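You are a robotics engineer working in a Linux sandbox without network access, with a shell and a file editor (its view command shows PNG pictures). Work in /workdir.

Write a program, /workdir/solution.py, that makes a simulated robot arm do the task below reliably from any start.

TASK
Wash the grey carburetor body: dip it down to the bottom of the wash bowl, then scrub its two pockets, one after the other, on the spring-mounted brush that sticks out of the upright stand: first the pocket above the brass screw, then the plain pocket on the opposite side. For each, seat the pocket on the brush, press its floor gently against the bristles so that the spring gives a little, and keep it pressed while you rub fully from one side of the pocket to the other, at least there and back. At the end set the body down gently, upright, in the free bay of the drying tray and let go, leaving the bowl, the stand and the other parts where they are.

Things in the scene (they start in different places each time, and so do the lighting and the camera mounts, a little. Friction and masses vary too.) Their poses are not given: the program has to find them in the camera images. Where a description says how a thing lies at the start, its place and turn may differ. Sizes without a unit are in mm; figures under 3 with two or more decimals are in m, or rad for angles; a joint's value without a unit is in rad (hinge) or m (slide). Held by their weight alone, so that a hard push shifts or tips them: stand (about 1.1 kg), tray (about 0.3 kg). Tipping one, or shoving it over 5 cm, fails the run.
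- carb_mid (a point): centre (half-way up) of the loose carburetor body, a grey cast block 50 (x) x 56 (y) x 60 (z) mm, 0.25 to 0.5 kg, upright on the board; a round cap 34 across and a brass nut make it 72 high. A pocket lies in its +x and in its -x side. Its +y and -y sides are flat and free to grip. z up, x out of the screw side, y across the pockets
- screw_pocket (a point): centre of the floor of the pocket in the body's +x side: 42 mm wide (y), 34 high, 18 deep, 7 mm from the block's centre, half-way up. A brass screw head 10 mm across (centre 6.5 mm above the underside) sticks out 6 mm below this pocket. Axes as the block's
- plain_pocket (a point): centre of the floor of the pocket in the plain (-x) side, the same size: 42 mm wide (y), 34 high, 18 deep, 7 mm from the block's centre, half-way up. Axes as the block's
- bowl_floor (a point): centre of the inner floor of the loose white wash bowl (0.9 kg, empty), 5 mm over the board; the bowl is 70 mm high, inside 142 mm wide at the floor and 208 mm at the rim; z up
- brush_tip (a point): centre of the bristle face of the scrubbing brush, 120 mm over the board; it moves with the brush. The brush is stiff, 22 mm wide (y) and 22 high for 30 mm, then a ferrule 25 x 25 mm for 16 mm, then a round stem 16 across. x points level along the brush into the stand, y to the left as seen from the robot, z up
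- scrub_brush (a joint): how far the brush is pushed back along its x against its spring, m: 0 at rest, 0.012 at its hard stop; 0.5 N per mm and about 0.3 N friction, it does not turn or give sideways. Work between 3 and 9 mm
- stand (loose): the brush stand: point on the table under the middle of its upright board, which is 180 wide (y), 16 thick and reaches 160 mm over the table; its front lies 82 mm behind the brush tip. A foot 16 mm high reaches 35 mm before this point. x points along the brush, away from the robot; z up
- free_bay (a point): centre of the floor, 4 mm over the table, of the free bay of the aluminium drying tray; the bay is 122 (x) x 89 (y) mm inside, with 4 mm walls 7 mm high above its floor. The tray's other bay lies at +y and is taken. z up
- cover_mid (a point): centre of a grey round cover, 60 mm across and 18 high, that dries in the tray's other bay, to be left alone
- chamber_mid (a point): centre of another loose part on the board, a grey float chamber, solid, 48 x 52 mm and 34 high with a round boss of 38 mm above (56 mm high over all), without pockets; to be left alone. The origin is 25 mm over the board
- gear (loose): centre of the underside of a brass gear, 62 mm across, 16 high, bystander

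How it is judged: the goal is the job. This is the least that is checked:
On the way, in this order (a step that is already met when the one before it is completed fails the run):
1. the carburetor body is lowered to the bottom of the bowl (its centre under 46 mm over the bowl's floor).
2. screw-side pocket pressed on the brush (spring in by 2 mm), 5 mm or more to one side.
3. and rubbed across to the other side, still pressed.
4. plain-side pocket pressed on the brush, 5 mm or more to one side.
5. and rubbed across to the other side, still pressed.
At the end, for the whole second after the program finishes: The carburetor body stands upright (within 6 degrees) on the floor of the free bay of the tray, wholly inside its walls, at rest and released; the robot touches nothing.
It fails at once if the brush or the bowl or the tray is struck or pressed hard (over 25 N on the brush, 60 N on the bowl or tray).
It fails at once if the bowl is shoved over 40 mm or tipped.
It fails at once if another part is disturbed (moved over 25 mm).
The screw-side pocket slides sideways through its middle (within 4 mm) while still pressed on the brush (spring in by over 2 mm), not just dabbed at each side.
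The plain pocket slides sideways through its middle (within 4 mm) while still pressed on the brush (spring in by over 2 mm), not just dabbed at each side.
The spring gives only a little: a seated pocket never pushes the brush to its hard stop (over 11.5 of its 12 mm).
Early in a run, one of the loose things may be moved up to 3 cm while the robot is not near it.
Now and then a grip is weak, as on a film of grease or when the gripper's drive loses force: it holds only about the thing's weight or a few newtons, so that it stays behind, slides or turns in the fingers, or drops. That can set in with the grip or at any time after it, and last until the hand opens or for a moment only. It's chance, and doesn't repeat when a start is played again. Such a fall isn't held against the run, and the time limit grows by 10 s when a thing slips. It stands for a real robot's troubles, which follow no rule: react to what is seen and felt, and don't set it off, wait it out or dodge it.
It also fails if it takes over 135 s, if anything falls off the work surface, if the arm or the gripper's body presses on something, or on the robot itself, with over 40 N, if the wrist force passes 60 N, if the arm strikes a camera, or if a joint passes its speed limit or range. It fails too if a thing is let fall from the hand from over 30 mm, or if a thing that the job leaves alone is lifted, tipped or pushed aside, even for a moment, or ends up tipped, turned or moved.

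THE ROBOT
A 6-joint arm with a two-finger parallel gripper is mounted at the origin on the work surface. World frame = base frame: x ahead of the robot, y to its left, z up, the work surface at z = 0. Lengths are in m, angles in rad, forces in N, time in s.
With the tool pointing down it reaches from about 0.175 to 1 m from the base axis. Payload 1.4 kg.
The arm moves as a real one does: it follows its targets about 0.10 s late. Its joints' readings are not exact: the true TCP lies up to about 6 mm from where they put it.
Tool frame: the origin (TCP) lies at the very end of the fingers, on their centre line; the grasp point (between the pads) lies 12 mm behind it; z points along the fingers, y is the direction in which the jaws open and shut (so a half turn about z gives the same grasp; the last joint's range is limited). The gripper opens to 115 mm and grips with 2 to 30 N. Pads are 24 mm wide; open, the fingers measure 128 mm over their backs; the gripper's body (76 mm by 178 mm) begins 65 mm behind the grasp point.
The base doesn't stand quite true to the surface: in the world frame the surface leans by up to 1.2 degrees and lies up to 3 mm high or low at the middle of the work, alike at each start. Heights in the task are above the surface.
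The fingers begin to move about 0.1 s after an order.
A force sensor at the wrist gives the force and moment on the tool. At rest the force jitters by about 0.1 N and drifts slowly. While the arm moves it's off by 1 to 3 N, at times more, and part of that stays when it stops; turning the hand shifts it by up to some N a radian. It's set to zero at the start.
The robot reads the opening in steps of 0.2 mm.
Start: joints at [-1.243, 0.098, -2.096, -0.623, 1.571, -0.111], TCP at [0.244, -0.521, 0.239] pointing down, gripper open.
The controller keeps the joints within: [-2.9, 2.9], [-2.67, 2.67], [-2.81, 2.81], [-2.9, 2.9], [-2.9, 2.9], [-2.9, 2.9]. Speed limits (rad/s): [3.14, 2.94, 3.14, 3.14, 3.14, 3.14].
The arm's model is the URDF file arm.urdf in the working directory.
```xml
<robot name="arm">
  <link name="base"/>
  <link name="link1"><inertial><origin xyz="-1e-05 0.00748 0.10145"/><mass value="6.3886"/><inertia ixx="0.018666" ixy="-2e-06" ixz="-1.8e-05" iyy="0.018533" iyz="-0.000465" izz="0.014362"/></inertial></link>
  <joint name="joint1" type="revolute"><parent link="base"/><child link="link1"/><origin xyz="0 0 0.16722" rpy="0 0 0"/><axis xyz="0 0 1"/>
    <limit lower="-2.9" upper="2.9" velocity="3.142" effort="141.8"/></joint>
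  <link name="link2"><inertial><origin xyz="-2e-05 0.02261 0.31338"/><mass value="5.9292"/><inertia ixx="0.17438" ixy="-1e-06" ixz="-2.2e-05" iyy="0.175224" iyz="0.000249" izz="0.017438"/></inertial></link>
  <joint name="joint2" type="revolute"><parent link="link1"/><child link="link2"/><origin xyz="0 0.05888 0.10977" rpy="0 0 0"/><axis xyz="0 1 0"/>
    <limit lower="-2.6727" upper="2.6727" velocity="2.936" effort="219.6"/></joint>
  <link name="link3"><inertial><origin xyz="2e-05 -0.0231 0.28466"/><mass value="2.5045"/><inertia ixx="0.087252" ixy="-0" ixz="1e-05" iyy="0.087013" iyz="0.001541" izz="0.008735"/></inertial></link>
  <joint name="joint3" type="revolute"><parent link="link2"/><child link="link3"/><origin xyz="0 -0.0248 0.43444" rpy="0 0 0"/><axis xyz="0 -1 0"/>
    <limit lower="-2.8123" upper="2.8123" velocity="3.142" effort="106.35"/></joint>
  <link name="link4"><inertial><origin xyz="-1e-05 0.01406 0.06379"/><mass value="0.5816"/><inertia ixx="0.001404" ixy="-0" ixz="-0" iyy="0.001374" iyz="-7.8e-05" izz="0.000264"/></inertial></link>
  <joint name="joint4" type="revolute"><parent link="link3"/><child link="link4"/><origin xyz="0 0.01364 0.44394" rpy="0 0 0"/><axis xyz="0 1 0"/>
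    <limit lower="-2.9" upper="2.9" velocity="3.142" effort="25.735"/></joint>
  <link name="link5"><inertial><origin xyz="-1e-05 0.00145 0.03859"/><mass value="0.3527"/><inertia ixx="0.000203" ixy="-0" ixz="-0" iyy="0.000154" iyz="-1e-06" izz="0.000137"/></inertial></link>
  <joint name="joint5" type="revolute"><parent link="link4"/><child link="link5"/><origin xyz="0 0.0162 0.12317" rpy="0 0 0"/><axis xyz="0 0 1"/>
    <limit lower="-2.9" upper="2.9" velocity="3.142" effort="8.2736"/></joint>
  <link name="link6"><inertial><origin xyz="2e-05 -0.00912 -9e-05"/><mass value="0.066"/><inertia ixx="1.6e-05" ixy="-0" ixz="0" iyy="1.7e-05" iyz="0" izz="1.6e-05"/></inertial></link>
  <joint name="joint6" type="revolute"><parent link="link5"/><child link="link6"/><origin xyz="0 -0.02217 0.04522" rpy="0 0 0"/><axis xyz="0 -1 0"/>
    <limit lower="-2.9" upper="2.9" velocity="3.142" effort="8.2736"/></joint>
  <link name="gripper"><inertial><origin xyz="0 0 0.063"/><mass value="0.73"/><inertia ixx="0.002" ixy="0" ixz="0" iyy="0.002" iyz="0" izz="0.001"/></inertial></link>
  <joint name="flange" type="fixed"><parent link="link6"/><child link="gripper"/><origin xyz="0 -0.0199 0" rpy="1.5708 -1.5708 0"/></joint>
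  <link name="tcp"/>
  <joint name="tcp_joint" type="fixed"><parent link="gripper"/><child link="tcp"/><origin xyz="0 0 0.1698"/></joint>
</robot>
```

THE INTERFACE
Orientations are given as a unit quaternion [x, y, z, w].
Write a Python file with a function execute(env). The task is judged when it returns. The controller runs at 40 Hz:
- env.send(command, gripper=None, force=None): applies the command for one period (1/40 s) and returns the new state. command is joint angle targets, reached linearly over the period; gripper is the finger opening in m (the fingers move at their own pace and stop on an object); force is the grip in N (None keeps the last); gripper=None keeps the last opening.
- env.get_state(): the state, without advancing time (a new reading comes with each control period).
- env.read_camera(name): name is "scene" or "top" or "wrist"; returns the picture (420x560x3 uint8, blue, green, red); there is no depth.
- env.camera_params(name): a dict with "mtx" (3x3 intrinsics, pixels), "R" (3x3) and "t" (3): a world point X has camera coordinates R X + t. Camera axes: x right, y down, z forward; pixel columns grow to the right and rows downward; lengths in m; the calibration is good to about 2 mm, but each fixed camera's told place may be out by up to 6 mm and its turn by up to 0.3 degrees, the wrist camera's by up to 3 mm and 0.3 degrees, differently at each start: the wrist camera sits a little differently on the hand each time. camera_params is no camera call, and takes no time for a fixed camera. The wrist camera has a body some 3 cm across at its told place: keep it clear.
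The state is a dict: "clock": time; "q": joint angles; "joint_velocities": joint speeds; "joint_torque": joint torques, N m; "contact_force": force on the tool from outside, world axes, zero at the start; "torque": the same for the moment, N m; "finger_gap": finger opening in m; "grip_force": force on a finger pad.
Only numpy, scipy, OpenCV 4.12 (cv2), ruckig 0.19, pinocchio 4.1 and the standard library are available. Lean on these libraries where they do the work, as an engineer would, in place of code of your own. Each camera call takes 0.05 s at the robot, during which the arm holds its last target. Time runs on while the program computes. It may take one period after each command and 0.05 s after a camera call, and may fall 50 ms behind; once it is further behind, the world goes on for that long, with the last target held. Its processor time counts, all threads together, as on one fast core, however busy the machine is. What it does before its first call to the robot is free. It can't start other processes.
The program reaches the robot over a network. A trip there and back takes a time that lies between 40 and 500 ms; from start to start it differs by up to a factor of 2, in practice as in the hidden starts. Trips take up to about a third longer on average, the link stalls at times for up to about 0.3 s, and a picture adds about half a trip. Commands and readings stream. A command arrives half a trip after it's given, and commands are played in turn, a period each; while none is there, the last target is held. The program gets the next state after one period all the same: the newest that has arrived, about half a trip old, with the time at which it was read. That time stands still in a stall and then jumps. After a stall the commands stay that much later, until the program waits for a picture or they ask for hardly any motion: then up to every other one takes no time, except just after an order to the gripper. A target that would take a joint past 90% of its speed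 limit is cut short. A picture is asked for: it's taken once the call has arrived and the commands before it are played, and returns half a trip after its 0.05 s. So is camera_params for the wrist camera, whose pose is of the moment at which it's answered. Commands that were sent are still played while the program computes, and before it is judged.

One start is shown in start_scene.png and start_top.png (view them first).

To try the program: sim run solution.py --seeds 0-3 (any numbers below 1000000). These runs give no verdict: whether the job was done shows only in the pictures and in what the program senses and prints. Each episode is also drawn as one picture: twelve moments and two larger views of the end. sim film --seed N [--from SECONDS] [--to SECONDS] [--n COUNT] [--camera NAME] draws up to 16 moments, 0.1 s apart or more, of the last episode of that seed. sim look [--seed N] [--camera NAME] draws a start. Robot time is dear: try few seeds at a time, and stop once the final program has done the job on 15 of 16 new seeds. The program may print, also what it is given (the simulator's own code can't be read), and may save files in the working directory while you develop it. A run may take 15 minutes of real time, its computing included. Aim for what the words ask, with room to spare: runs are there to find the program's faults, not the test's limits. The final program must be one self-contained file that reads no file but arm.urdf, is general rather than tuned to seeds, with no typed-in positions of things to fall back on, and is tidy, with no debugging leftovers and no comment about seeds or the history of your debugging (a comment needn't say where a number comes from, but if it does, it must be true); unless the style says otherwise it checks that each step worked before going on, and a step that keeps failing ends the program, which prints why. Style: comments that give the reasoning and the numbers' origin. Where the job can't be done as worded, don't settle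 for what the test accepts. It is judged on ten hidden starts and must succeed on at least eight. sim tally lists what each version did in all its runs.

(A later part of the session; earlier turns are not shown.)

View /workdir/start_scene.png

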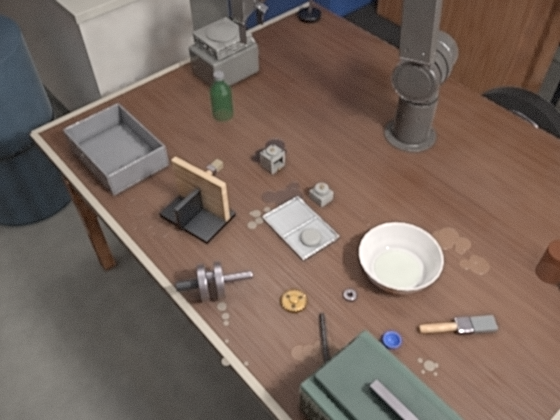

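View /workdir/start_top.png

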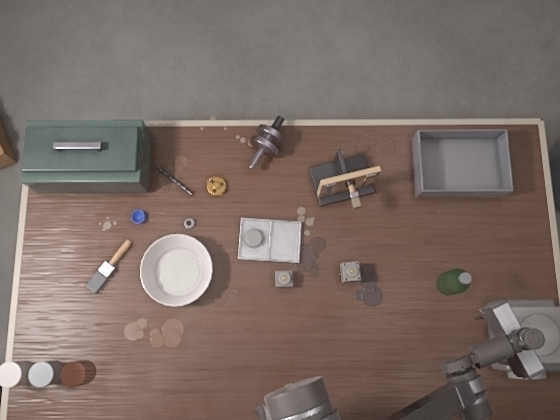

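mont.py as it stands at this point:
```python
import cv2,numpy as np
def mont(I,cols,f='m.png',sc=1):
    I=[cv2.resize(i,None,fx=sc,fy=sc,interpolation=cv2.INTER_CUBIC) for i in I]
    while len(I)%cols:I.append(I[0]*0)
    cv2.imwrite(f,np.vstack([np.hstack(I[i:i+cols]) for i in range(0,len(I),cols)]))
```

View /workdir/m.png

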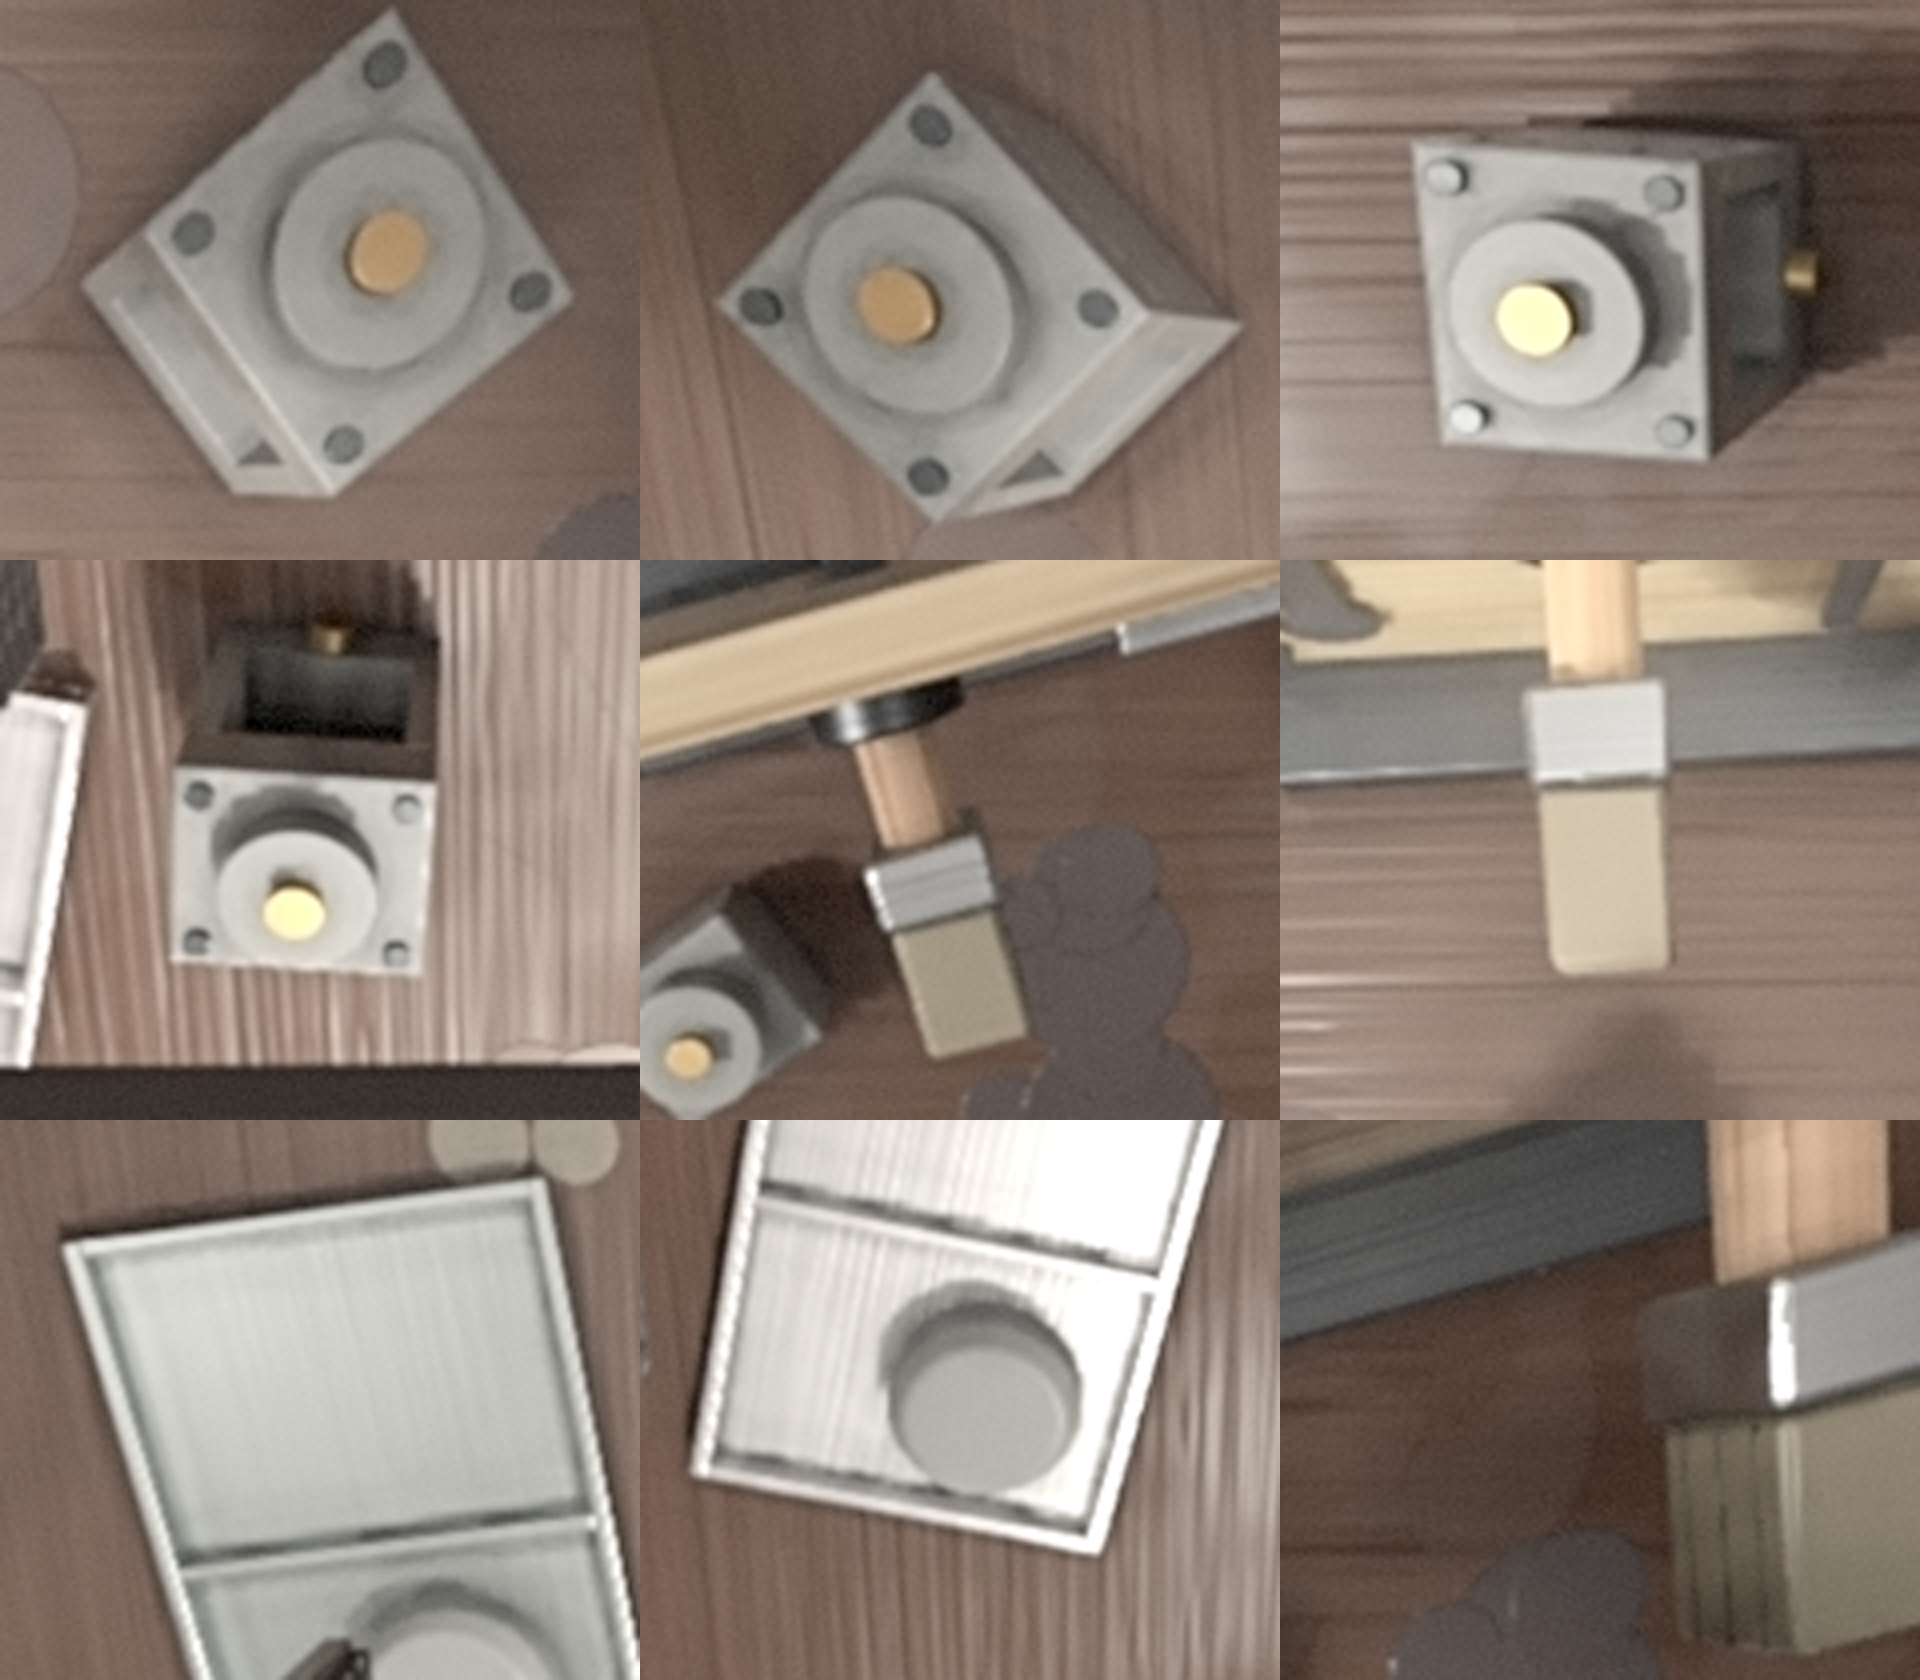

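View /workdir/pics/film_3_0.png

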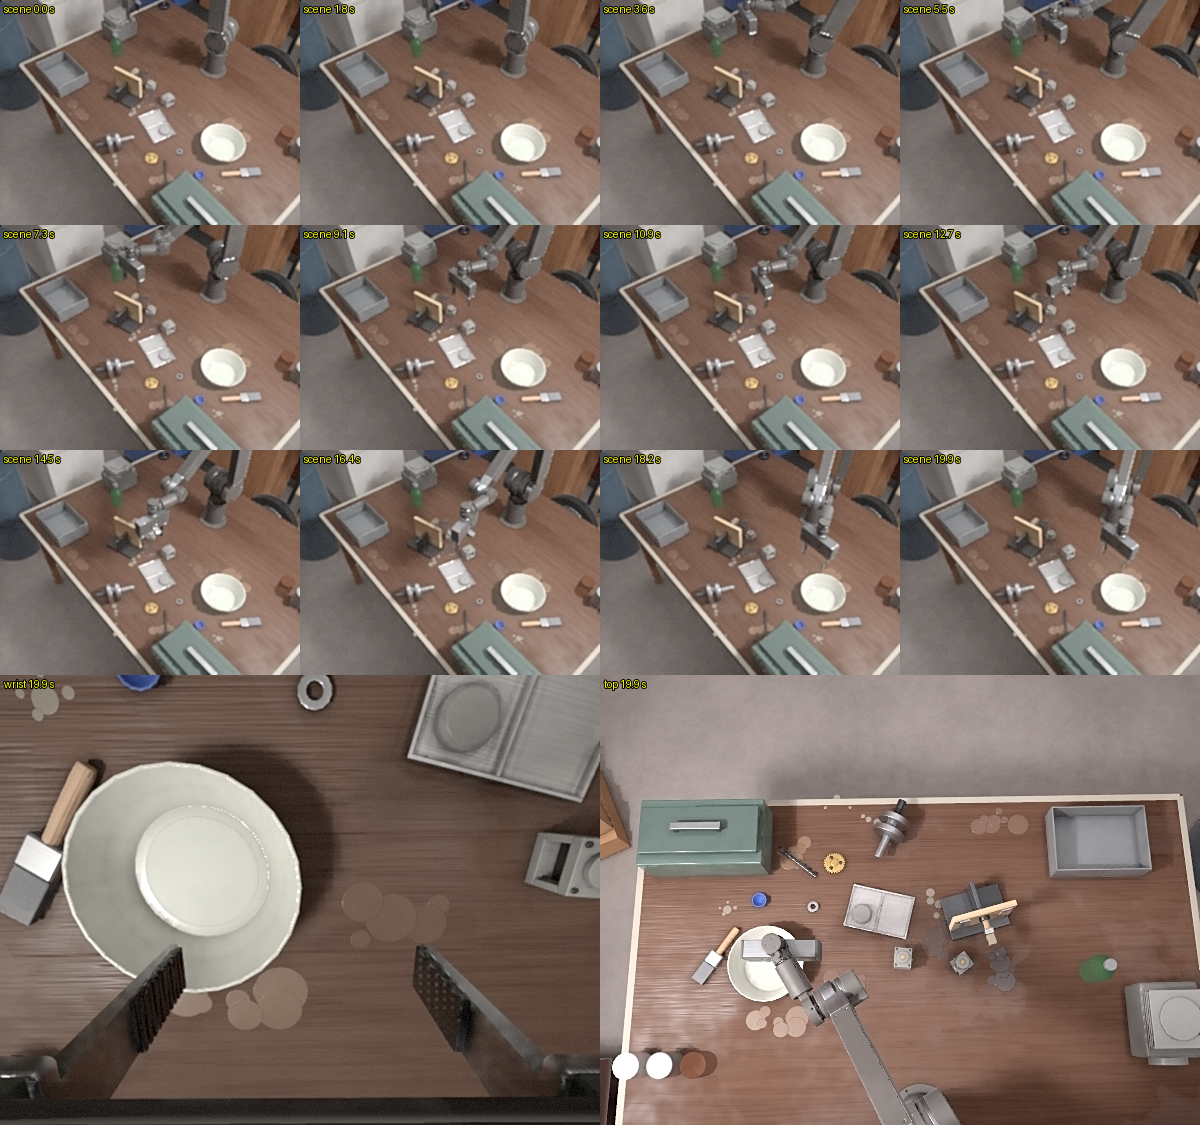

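```bash
cd /workdir; cat > a_vision.py <<'E'
import os

import cv2
import numpy as np
import pinocchio as pin
from ruckig import InputParameter, Ruckig, Trajectory

cv2.setNumThreads(1)    # the time of all threads is charged, so more of them gain nothing

MM = 1e-3
DEG = np.pi / 180
X, Y, Z = np.eye(3)


class Failed(Exception):
    """A step that keeps failing: ends the program."""


class Slipped(Exception):
    """The body is no longer in the fingers the way it was gripped."""


# ---------------------------------------------------------------- poses

def pose(p=(0, 0, 0), rotvec=(0, 0, 0)):
    T = np.eye(4)
    T[:3, :3] = pin.exp3(np.array(rotvec, float))
    T[:3, 3] = p
    return T


def inv(T):
    return np.linalg.inv(T)


def apply(T, points):
    return points @ T[:3, :3].T + T[:3, 3]


def heading(T):
    return np.arctan2(T[1, 0], T[0, 0])


def turn_between(A, B):
    return np.linalg.norm(pin.log3(A[:3, :3].T @ B[:3, :3]))


def raised(T, height):
    return pose(height * Z) @ T


HALF_TURN = pose(rotvec=np.pi * Z)
DOWN = pose(rotvec=np.pi * X)       # tool pointing down, its x along the frame's x


# ---------------------------------------------------------------- shapes

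class Shape:
    """A rigid thing, written in mm: solids (for sight lines and clearance), points on its
    edges with their tangents (for fitting), and spots of known colour (for searching)."""

    def __init__(self):
        self.solids = []
        self.points, self.tangents = np.zeros((0, 3)), np.zeros((0, 3))
        self.spots = {}

    def box(self, x, y, z):
        lo, hi = np.sort(np.array([x, y, z], float) * MM).T
        self.solids.append(((lo + hi) / 2, (hi - lo) / 2, False))

    def cylinder(self, radius, z, y=0):
        self.solids.append((np.array([0, y, np.mean(z)]) * MM,
                            np.array([radius, radius, np.ptp(z) / 2]) * MM, True))

    def _add(self, points, tangents):
        self.points = np.vstack([self.points, points * MM])
        self.tangents = np.vstack([self.tangents, tangents])

    def line(self, a, b, step):
        a, b = np.array(a, float), np.array(b, float)
        length = np.linalg.norm(b - a)
        n = max(2, round(length / step))
        along = (np.arange(n) + 1) / (n + 1)       # corners are left out: they are rounded
        self._add(a + along[:, None] * (b - a), np.tile((b - a) / length, (n, 1)))

    def loop(self, corners, step):
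        for a, b in zip(corners, corners[1:] + corners[:1]):
            self.line(a, b, step)

    def rectangle(self, x, y, z, step):
        self.loop([(x[0], y[0], z), (x[1], y[0], z), (x[1], y[1], z), (x[0], y[1], z)], step)

    def circle(self, centre, radius, n):
        a = np.arange(n) * 2 * np.pi / n
        self._add(np.array(centre) + radius * np.c_[np.cos(a), np.sin(a), 0 * a],
                  np.c_[-np.sin(a), np.cos(a), 0 * a])

    def colour(self, name, points):
        self.spots[name] = np.array(points, float) * MM

    def hides(self, eye, points):
        """Which of the points lie behind a solid, as seen from the eye."""
        ray = points - eye
        ray = np.where(np.abs(ray) < 1e-9, 1e-9, ray)
        hidden = np.zeros(len(points), bool)
        for centre, half, is_round in self.solids:
            half = half - 0.05 * MM                # so that a solid's own edges stay in sight
            ends = np.array([centre - half - eye, centre + half - eye])[:, None] / ray
            enter, leave = ends.min(0).max(1).clip(0), ends.max(0).min(1).clip(None, 1)
            hit = enter < leave
            if is_round:
                start, flat = (eye - centre)[:2], ray[:, :2]
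                nearest = np.clip(-flat @ start / (flat ** 2).sum(1), enter, leave)
                hit &= np.linalg.norm(start + nearest[:, None] * flat, axis=1) < half[0]
            hidden |= hit
        return hidden

    def distance(self, points):
        """The least distance from the points to the solids; negative inside."""
        least = np.inf
        for centre, half, is_round in self.solids:
            d = np.abs(points - centre)
            if is_round:
                d = np.c_[np.hypot(d[:, 0], d[:, 1]), d[:, 2]] - half[1:]
            else:
                d = d - half
            least = min(least, (np.linalg.norm(d.clip(0), axis=1) + d.max(1).clip(None, 0)).min())
        return least

    def skin(self, step):
        """Points on the faces of the solids' bounding boxes."""
        points = []
        for centre, half, _ in self.solids:
            axes = [np.linspace(-1, 1, int(np.ceil(2 * h / step)) + 1) for h in half]
            grid = np.stack(np.meshgrid(*axes), -1).reshape(-1, 3)
            points.append(centre + half * grid[np.abs(grid).max(1) == 1])
        return np.vstack(points)


# Sizes are the task's, except those marked "seen", which were measured in the pictures.
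# The origins of the things lie on the table, under their middles.

def body_shape():
    """The block with both pockets. The screw is left out, so it is alike after a half turn."""
    s = Shape()
    s.box((-7, 7), (-28, 28), (0, 60))
    s.box((-25, 25), (-28, 28), (0, 13))
    s.box((-25, 25), (-28, 28), (47, 60))
    s.cylinder(17, (60, CAP))
    s.cylinder(6, (CAP, 72))
    s.rectangle((-25, 25), (-28, 28), 60, 4)
    s.rectangle((-25, 25), (-28, 28), 0, 6)
    s.circle((0, 0, CAP), 17, 20)                   # seen: the cap's height, the nut, the bolts
    s.circle((0, 0, 72), 6, 12)
    for a in (-1, 1):
        s.box((-25, 25), (21 * a, 28 * a), (0, 60))
        s.loop([(25 * a, -21, 13), (25 * a, 21, 13), (25 * a, 21, 47), (25 * a, -21, 47)], 7)
        for b in (-1, 1):
            s.line((25 * a, 28 * b, 0), (25 * a, 28 * b, 60), 7)
            s.circle((19 * a, 22 * b, 62), 3, 6)
    s.colour("yellow", [(0, 0, 72)])
    s.colour("grey", [(x, y, z) for x in (-1, 1) for y in (-1, 1)
                      for x, y, z in ((9 * x, 9 * y, CAP), (19 * x, 12 * y, 60), (10 * x, 22 * y, 60),
                                      (25 * x, 12 * y, 53), (25 * x, 12 * y, 7),
                                      (13 * x, 28 * y, 45), (13 * x, 28 * y, 15))])
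    return s

CAP = 68

def chamber_shape():
    s = Shape()
    s.box((-24, 24), (-26, 26), (0, 34))
    s.cylinder(19, (34, 50))
    s.cylinder(5, (50, 56))
    s.rectangle((-24, 24), (-26, 26), 34, 4)
    s.rectangle((-24, 24), (-26, 26), 0, 6)
    s.circle((0, 0, 50), 19, 20)                    # seen: the boss's height and the nut
    s.circle((0, 0, 56), 5, 12)
    s.colour("yellow", [(0, 0, 56)])
    s.colour("grey", [(x, y, z) for x in (-1, 1) for y in (-1, 1)
                      for x, y, z in ((10 * x, 10 * y, 50), (19 * x, 21 * y, 34))])
    return s


def stand_shape():
    """Stand and brush at rest. The brush tip is 82 before the board's front: at x = -90."""
    s = Shape()
    s.box((-8, 8), (-90, 90), (0, 160))
    s.box((-35, 85), (-80, 80), (0, 16))            # seen: the foot's width and its rear
    s.box((8, 85), (-6, 6), (0, 100))               # seen: a rib behind the board
    s.box((-20, -8), (-16, 16), (104, 136))         # seen: the brush's bush
    s.box((-90, -60), (-11, 11), (109, 131))
    s.box((-60, -44), (-12.5, 12.5), (107.5, 132.5))
    s.box((-44, -8), (-8, 8), (112, 128))
    s.rectangle((-8, 8), (-90, 90), 160, 7)
    s.rectangle((-60, -44), (-12.5, 12.5), 132.5, 2.5)
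    s.line((-90, -11, 131), (-90, 11, 131), 1.5)
    for y in (-1, 1):
        s.line((-90, 11 * y, 131), (-60, 11 * y, 131), 1.5)
    s.colour("yellow", [(0, y, 160) for y in range(-80, 81, 20)] + [(-75, 0, 131)] * 2)
    return s


def tray_shape():
    """Two bays of 122 x 89 within 4 mm walls; the origin is under the middle of the free one."""
    s = Shape()
    s.box((-65, 65), (-48.5, 141.5), (0, 11))
    s.rectangle((-65, 65), (-48.5, 141.5), 11, 8)
    s.line((-61, 46.5, 11), (61, 46.5, 11), 24)
    s.colour("grey", [(x, y, 11) for x in (-55, 0, 55) for y in (-38, 0, 46, 93, 131)])
    s.colour("bright", s.spots["grey"] / MM)
    return s


def bowl_shape():
    s = Shape()
    s.cylinder(108, (0, 70))                        # seen: 216 over the rim
    s.circle((0, 0, 70), 107, 72)
    s.colour("bright", [(x, y, 70) for x in (-60, 0, 60) for y in (-60, 0, 60)])
    return s


def fingers_shape(gap):
    """In the tool frame, for an opening in m."""
    s = Shape()
    for side in (-1, 1):
        inner = gap / MM / 2
        s.box((-13, 13), (side * inner, side * (inner + 8)), (-80, 1))
    return s


def palm_shape():
    """The gripper's body, the wrist camera and the wrist, in the tool frame."""
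    s = Shape()
    s.box((-38, 38), (-89, 89), (-170, -77))
    s.box((38, 96), (-20, 20), (-170, -129))
    s.box((-50, 50), (-50, 50), (-250, -170))
    return s


BODY, CHAMBER, STAND, TRAY, BOWL = (body_shape(), chamber_shape(), stand_shape(), tray_shape(),
                                    bowl_shape())


# ---------------------------------------------------------------- pictures

class Picture:
    """One camera picture. `camera` is the camera's pose in the world, and `screens` lists the
    (pose, shape) of whatever may stand before the thing looked for."""

    def __init__(self, image, K, camera, screens=(), last_row=None):
        self.image, self.K, self.camera, self.screens = image, K, camera, list(screens)
        self.last_row = last_row or image.shape[0] - 3
        b, g, r = cv2.split(cv2.GaussianBlur(image.astype(np.float32), (0, 0), 0.7))
        light = (b + g + r) / 3
        # Hue counts double: it parts grey metal from wood where both are equally bright.
        self.channels = cv2.merge([light, 2 * (r - g), g - b])
        self.colours = {
            "grey": np.exp(-(np.hypot(r - g, 0.5 * (g - b)) / (0.12 * light + 3)) ** 2),
            "yellow": np.clip((g - b - 0.3 * (r - g).clip(0) - 8) / 16, 0, 1),
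            "bright": np.clip((light - 100) / 50, 0, 1),
            "wood": np.clip(((r - g) / (light + 1) - 0.08) / 0.06, 0, 1)}
        self._edge_maps = {}

    def pixels(self, in_camera):
        return in_camera[..., :2] / in_camera[..., 2:] * np.diag(self.K)[:2] + self.K[:2, 2]

    def in_sight(self, shape, T, points):
        """Which points of a shape at pose T are within the frame and not hidden."""
        world = apply(T, points)
        in_camera = apply(inv(self.camera), world)
        u, v = self.pixels(in_camera).T
        seen = ((in_camera[:, 2] > 0.03) & (u > 3) & (u < self.image.shape[1] - 4)
                & (v > 3) & (v < self.last_row))
        for place, screen in [(T, shape)] + self.screens:
            back = inv(place)
            seen &= ~screen.hides(apply(back, self.camera[:3, 3]), apply(back, world))
        return seen

    def normals(self, points, tangents):
        """Pixels and unit picture normals of edge points given in the camera frame."""
        uv = self.pixels(points)
        along = self.pixels(points + 1e-4 * tangents) - uv
        along /= np.linalg.norm(along, axis=1, keepdims=True) + 1e-12
        return uv, np.c_[-along[:, 1], along[:, 0]]

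    def colour_at(self, name, points):
        """How well world points show the named colour, 0 to 1."""
        u, v = self.pixels(apply(inv(self.camera), points)).astype(np.float32).T
        return cv2.remap(self.colours[name], u[None], v[None], cv2.INTER_LINEAR)[0]

    def nearest_edges(self, uv, normal, reach):
        """Signed distance along each normal to the best edge within reach, and its contrast."""
        steps = np.arange(-np.ceil(reach) - 1.5, np.ceil(reach) + 1.6, 0.5)
        profile = 0
        for shift in (-1, 0, 1):                    # averaging along the edge calms the noise
            at = (uv + shift * normal[:, ::-1] * (1, -1))[:, None] + steps[:, None] * normal[:, None]
            profile = profile + cv2.remap(self.channels, at.astype(np.float32), None, cv2.INTER_CUBIC) / 3
        slope = np.linalg.norm(profile[:, 2:] - profile[:, :-2], axis=2)
        before, here, after = slope[:, :-2], slope[:, 1:-1], slope[:, 2:]
        steps = steps[2:-2]
        merit = ((here >= before) & (here > after)) * np.sqrt(here) * np.exp(-(steps / reach) ** 2)
        best = np.arange(len(uv)), merit.argmax(1)
        bend = (before + after - 2 * here)[best].clip(None, -1e-6)
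        between = np.clip(0.5 * (before - after)[best] / bend, -0.5, 0.5)
        return steps[best[1]] + 0.5 * between, here[best] * (merit[best] > 0)

    def edge_maps(self, blur):
        """For eight directions: how clearly an edge with that normal passes near each pixel."""
        if blur not in self._edge_maps:
            dx = cv2.Sobel(self.channels, cv2.CV_32F, 1, 0, scale=1 / 8)
            dy = cv2.Sobel(self.channels, cv2.CV_32F, 0, 1, scale=1 / 8)
            xx, xy, yy = (cv2.transform(a, np.ones((1, 3))) for a in (dx * dx, dx * dy, dy * dy))
            size = [np.sqrt(np.abs(np.cos(a) ** 2 * xx + np.sin(2 * a) * xy + np.sin(a) ** 2 * yy),
                            dtype=np.float32) for a in np.arange(8) * np.pi / 8]
            maps = []
            for k in range(8):
                clear = (size[k] - 1.5 * size[(k + 4) % 8]).clip(0)
                clear = cv2.dilate(clear / (clear + 8), np.ones((2 * blur - 1,) * 2, np.uint8))
                maps.append(cv2.GaussianBlur(clear, (0, 0), 0.6 * blur))
            self._edge_maps[blur] = np.array(maps)
        return self._edge_maps[blur]

    def search(self, shape, poses, shifts, blur=1, count=1):
        """Try every pose at every shift; return the best (score, pose) of `count` separate places."""
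        maps, to_camera = self.edge_maps(blur), inv(self.camera)
        moves = (shifts @ to_camera[:3, :3].T).astype(np.float32)
        height, width = self.image.shape[:2]

        def index(points):
            x, y, z = (moves[:, None, i] + points[:, i].astype(np.float32) for i in range(3))
            u = (x / z * float(self.K[0, 0]) + float(self.K[0, 2] + 0.5)).astype(np.int32)
            v = (y / z * float(self.K[1, 1]) + float(self.K[1, 2] + 0.5)).astype(np.int32)
            return v.clip(0, height - 1) * width + u.clip(0, width - 1)

        scores = np.zeros((len(poses), len(shifts)))
        for score, T in zip(scores, poses):
            relative = to_camera @ T
            eye = inv(relative)[:3, 3]
            keep = np.flatnonzero(~shape.hides(eye, shape.points))
            keep = keep[np.linspace(0, len(keep) - 1, 64).astype(int)]
            points = apply(relative, shape.points[keep])
            _, normal = self.normals(points, shape.tangents[keep] @ relative[:3, :3].T)
            direction = np.round(np.arctan2(normal[:, 1], normal[:, 0]) * 8 / np.pi).astype(int) % 8
            score += maps.take(index(points) + direction * height * width).mean(1)
            for name, spots in shape.spots.items():
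                spots = spots[~shape.hides(eye, spots)]
                if len(spots):
                    score += 0.3 * self.colours[name].take(index(apply(relative, spots))).mean(1)
        found = []
        for _ in range(count):
            i, j = np.unravel_index(scores.argmax(), scores.shape)
            found.append((scores[i, j], pose(shifts[j]) @ poses[i]))
            scores[:, np.linalg.norm(shifts - shifts[j], axis=1) < 0.045] = -1
        return found


def grid(half_x, half_y, step):
    x, y = np.meshgrid(*(np.arange(-round(h / step), round(h / step) + 1) * step for h in (half_x, half_y)))
    return np.c_[x.ravel(), y.ravel(), np.zeros(x.size)]


def turned(T, angles):
    """T turned about the vertical through its origin."""
    return [pose(T[:3, 3], a * Z) @ pose(-T[:3, 3]) @ T for a in angles]
E
cat > t1.py <<'E'
from a_vision import *
from mont import *
import pickle,glob,time
def draw(im,pic,shape,T,col,sc):
    s=pic.in_sight(shape,T,shape.points)
    for u,v in pic.pixels(apply(inv(pic.camera)@T,shape.points[s])):cv2.circle(im,(int((u+.5)*sc),int((v+.5)*sc)),1,col,-1)
def fixed(p):
    c=p['c'];T=np.eye(4);T[:3,:3]=c['R'];T[:3,3]=c['t'];return Picture(p['im'],c['mtx'],inv(T))
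if __name__=='__main__':
  out=[]
  for f in sorted(glob.glob('d/f_*.pk')):
    t0=time.process_time()
    pic=fixed(pickle.load(open(f,'rb'))[0]);im=cv2.resize(pic.image,None,fx=2,fy=2,interpolation=cv2.INTER_CUBIC)
    mid=pose((.55,.05,0));G=grid(.3,.55,.007);txt=''
    for sh,an,n in((BOWL,[0],2),(TRAY,np.arange(-36,37,6)*DEG,2),(STAND,np.arange(-20,46,5)*DEG,2),(BODY,np.arange(0,90,15)*DEG,4)):
        g=G
        if sh is BODY:
            g=grid(.3,.55,.002);g=g[pic.colour_at('yellow',g[:0]+0).size==0] if 0 else g
            uv=pic.pixels(apply(inv(pic.camera),g+mid[:3,3]+.072*Z)).round().astype(int).clip(0,(559,419));g=g[pic.colours['yellow'][uv[:,1],uv[:,0]]>.2]
        r=pic.search(sh,turned(mid,an),g,1,n);txt+=' | '+' '.join('%.2f'%s for s,_ in r)
        for s,T in r[:n-1]:draw(im,pic,sh,T,(0,255,0),2)
        if sh is STAND:txt+=' yaw %.0f %s'%(heading(r[0][1])/DEG,r[0][1][:2,3].round(2))
    print(txt,'%.2f'%(time.process_time()-t0));out.append(im[280:640,160:900])
  mont(out,3,'m.png',.9)
E
python3 t1.py
```

View /workdir/m.png

```text
 | 1.00 0.51 | 1.25 0.92 | 0.80 0.43 yaw 10 [ 0.61 -0.29] | 0.70 0.69 0.66 0.62 1.56
 | 1.05 0.56 | 1.33 0.82 | 0.78 0.42 yaw 5 [ 0.66 -0.21] | 0.70 0.70 0.68 0.65 0.98
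 | 1.02 0.47 | 1.17 0.78 | 0.82 0.46 yaw 5 [ 0.57 -0.26] | 0.72 0.63 0.62 0.61 0.89
 | 1.01 0.52 | 1.23 0.97 | 0.87 0.42 yaw 5 [ 0.65 -0.27] | 0.63 0.61 0.60 0.59 0.89
 | 1.03 0.52 | 1.25 0.83 | 0.80 0.39 yaw 15 [ 0.56 -0.31] | 0.71 0.69 0.62 0.60 0.95
 | 0.98 0.51 | 1.26 0.79 | 0.59 0.31 yaw 10 [ 0.7 -0.2] | 0.66 0.63 0.56 0.52 0.93
 | 1.03 0.51 | 1.27 0.81 | 0.79 0.45 yaw 5 [ 0.59 -0.17] | 0.70 0.68 0.64 0.64 0.97
 | 1.05 0.54 | 1.16 0.76 | 0.75 0.37 yaw 10 [ 0.56 -0.3 ] | 0.63 0.62 0.62 0.59 0.89
 | 1.00 0.51 | 1.22 0.82 | 0.78 0.45 yaw 0 [ 0.54 -0.37] | 0.67 0.64 0.62 0.61 0.90
 | 0.99 0.47 | 1.24 0.77 | 0.86 0.45 yaw 10 [ 0.57 -0.3 ] | 0.64 0.62 0.59 0.56 0.94
 | 1.01 0.44 | 1.24 0.76 | 0.73 0.41 yaw 15 [ 0.64 -0.23] | 0.65 0.62 0.60 0.59 0.96
 | 1.04 0.52 | 1.27 0.85 | 0.70 0.41 yaw 5 [ 0.6 -0.2] | 0.75 0.66 0.63 0.52 0.91
 | 1.02 0.55 | 1.24 0.77 | 0.66 0.31 yaw 0 [ 0.63 -0.18] | 0.61 0.56 0.53 0.52 0.92
 | 1.03 0.55 | 1.25 0.79 | 0.79 0.39 yaw 10 [ 0.65 -0.29] | 0.65 0.63 0.62 0.60 0.92
 | 1.03 0.48 | 1.21 0.93 | 0.78 0.44 yaw 20 [ 0.67 -0.24] | 0.67 0.66 0.62 0.61 0.92
 | 1.03 0.53 | 1.29 0.79 | 0.79 0.39 yaw 5 [ 0.66 -0.15] | 0.69 0.66 0.65 0.58 0.89
 | 0.99 0.48 | 1.26 0.74 | 0.78 0.44 yaw 10 [ 0.55 -0.15] | 0.77 0.71 0.66 0.62 0.89
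 | 0.98 0.53 | 1.23 0.78 | 0.83 0.46 yaw 0 [ 0.67 -0.18] | 0.73 0.69 0.68 0.67 0.97
 | 1.03 0.50 | 1.20 0.76 | 0.76 0.41 yaw 0 [ 0.59 -0.26] | 0.72 0.65 0.63 0.62 0.92
 | 1.00 0.55 | 1.19 0.79 | 0.84 0.42 yaw 15 [ 0.6 -0.3] | 0.63 0.62 0.62 0.61 0.98
 | 1.03 0.58 | 1.22 0.76 | 0.86 0.44 yaw 15 [ 0.55 -0.18] | 0.86 0.75 0.64 0.62 1.03
 | 1.01 0.53 | 1.28 0.84 | 0.64 0.41 yaw 10 [ 0.59 -0.26] | 0.70 0.68 0.64 0.54 1.02
 | 0.98 0.50 | 1.22 0.79 | 0.78 0.42 yaw 10 [ 0.54 -0.34] | 0.65 0.63 0.62 0.61 1.03
 | 1.02 0.55 | 1.25 0.79 | 0.86 0.45 yaw 5 [ 0.61 -0.28] | 0.75 0.71 0.65 0.62 0.91
```

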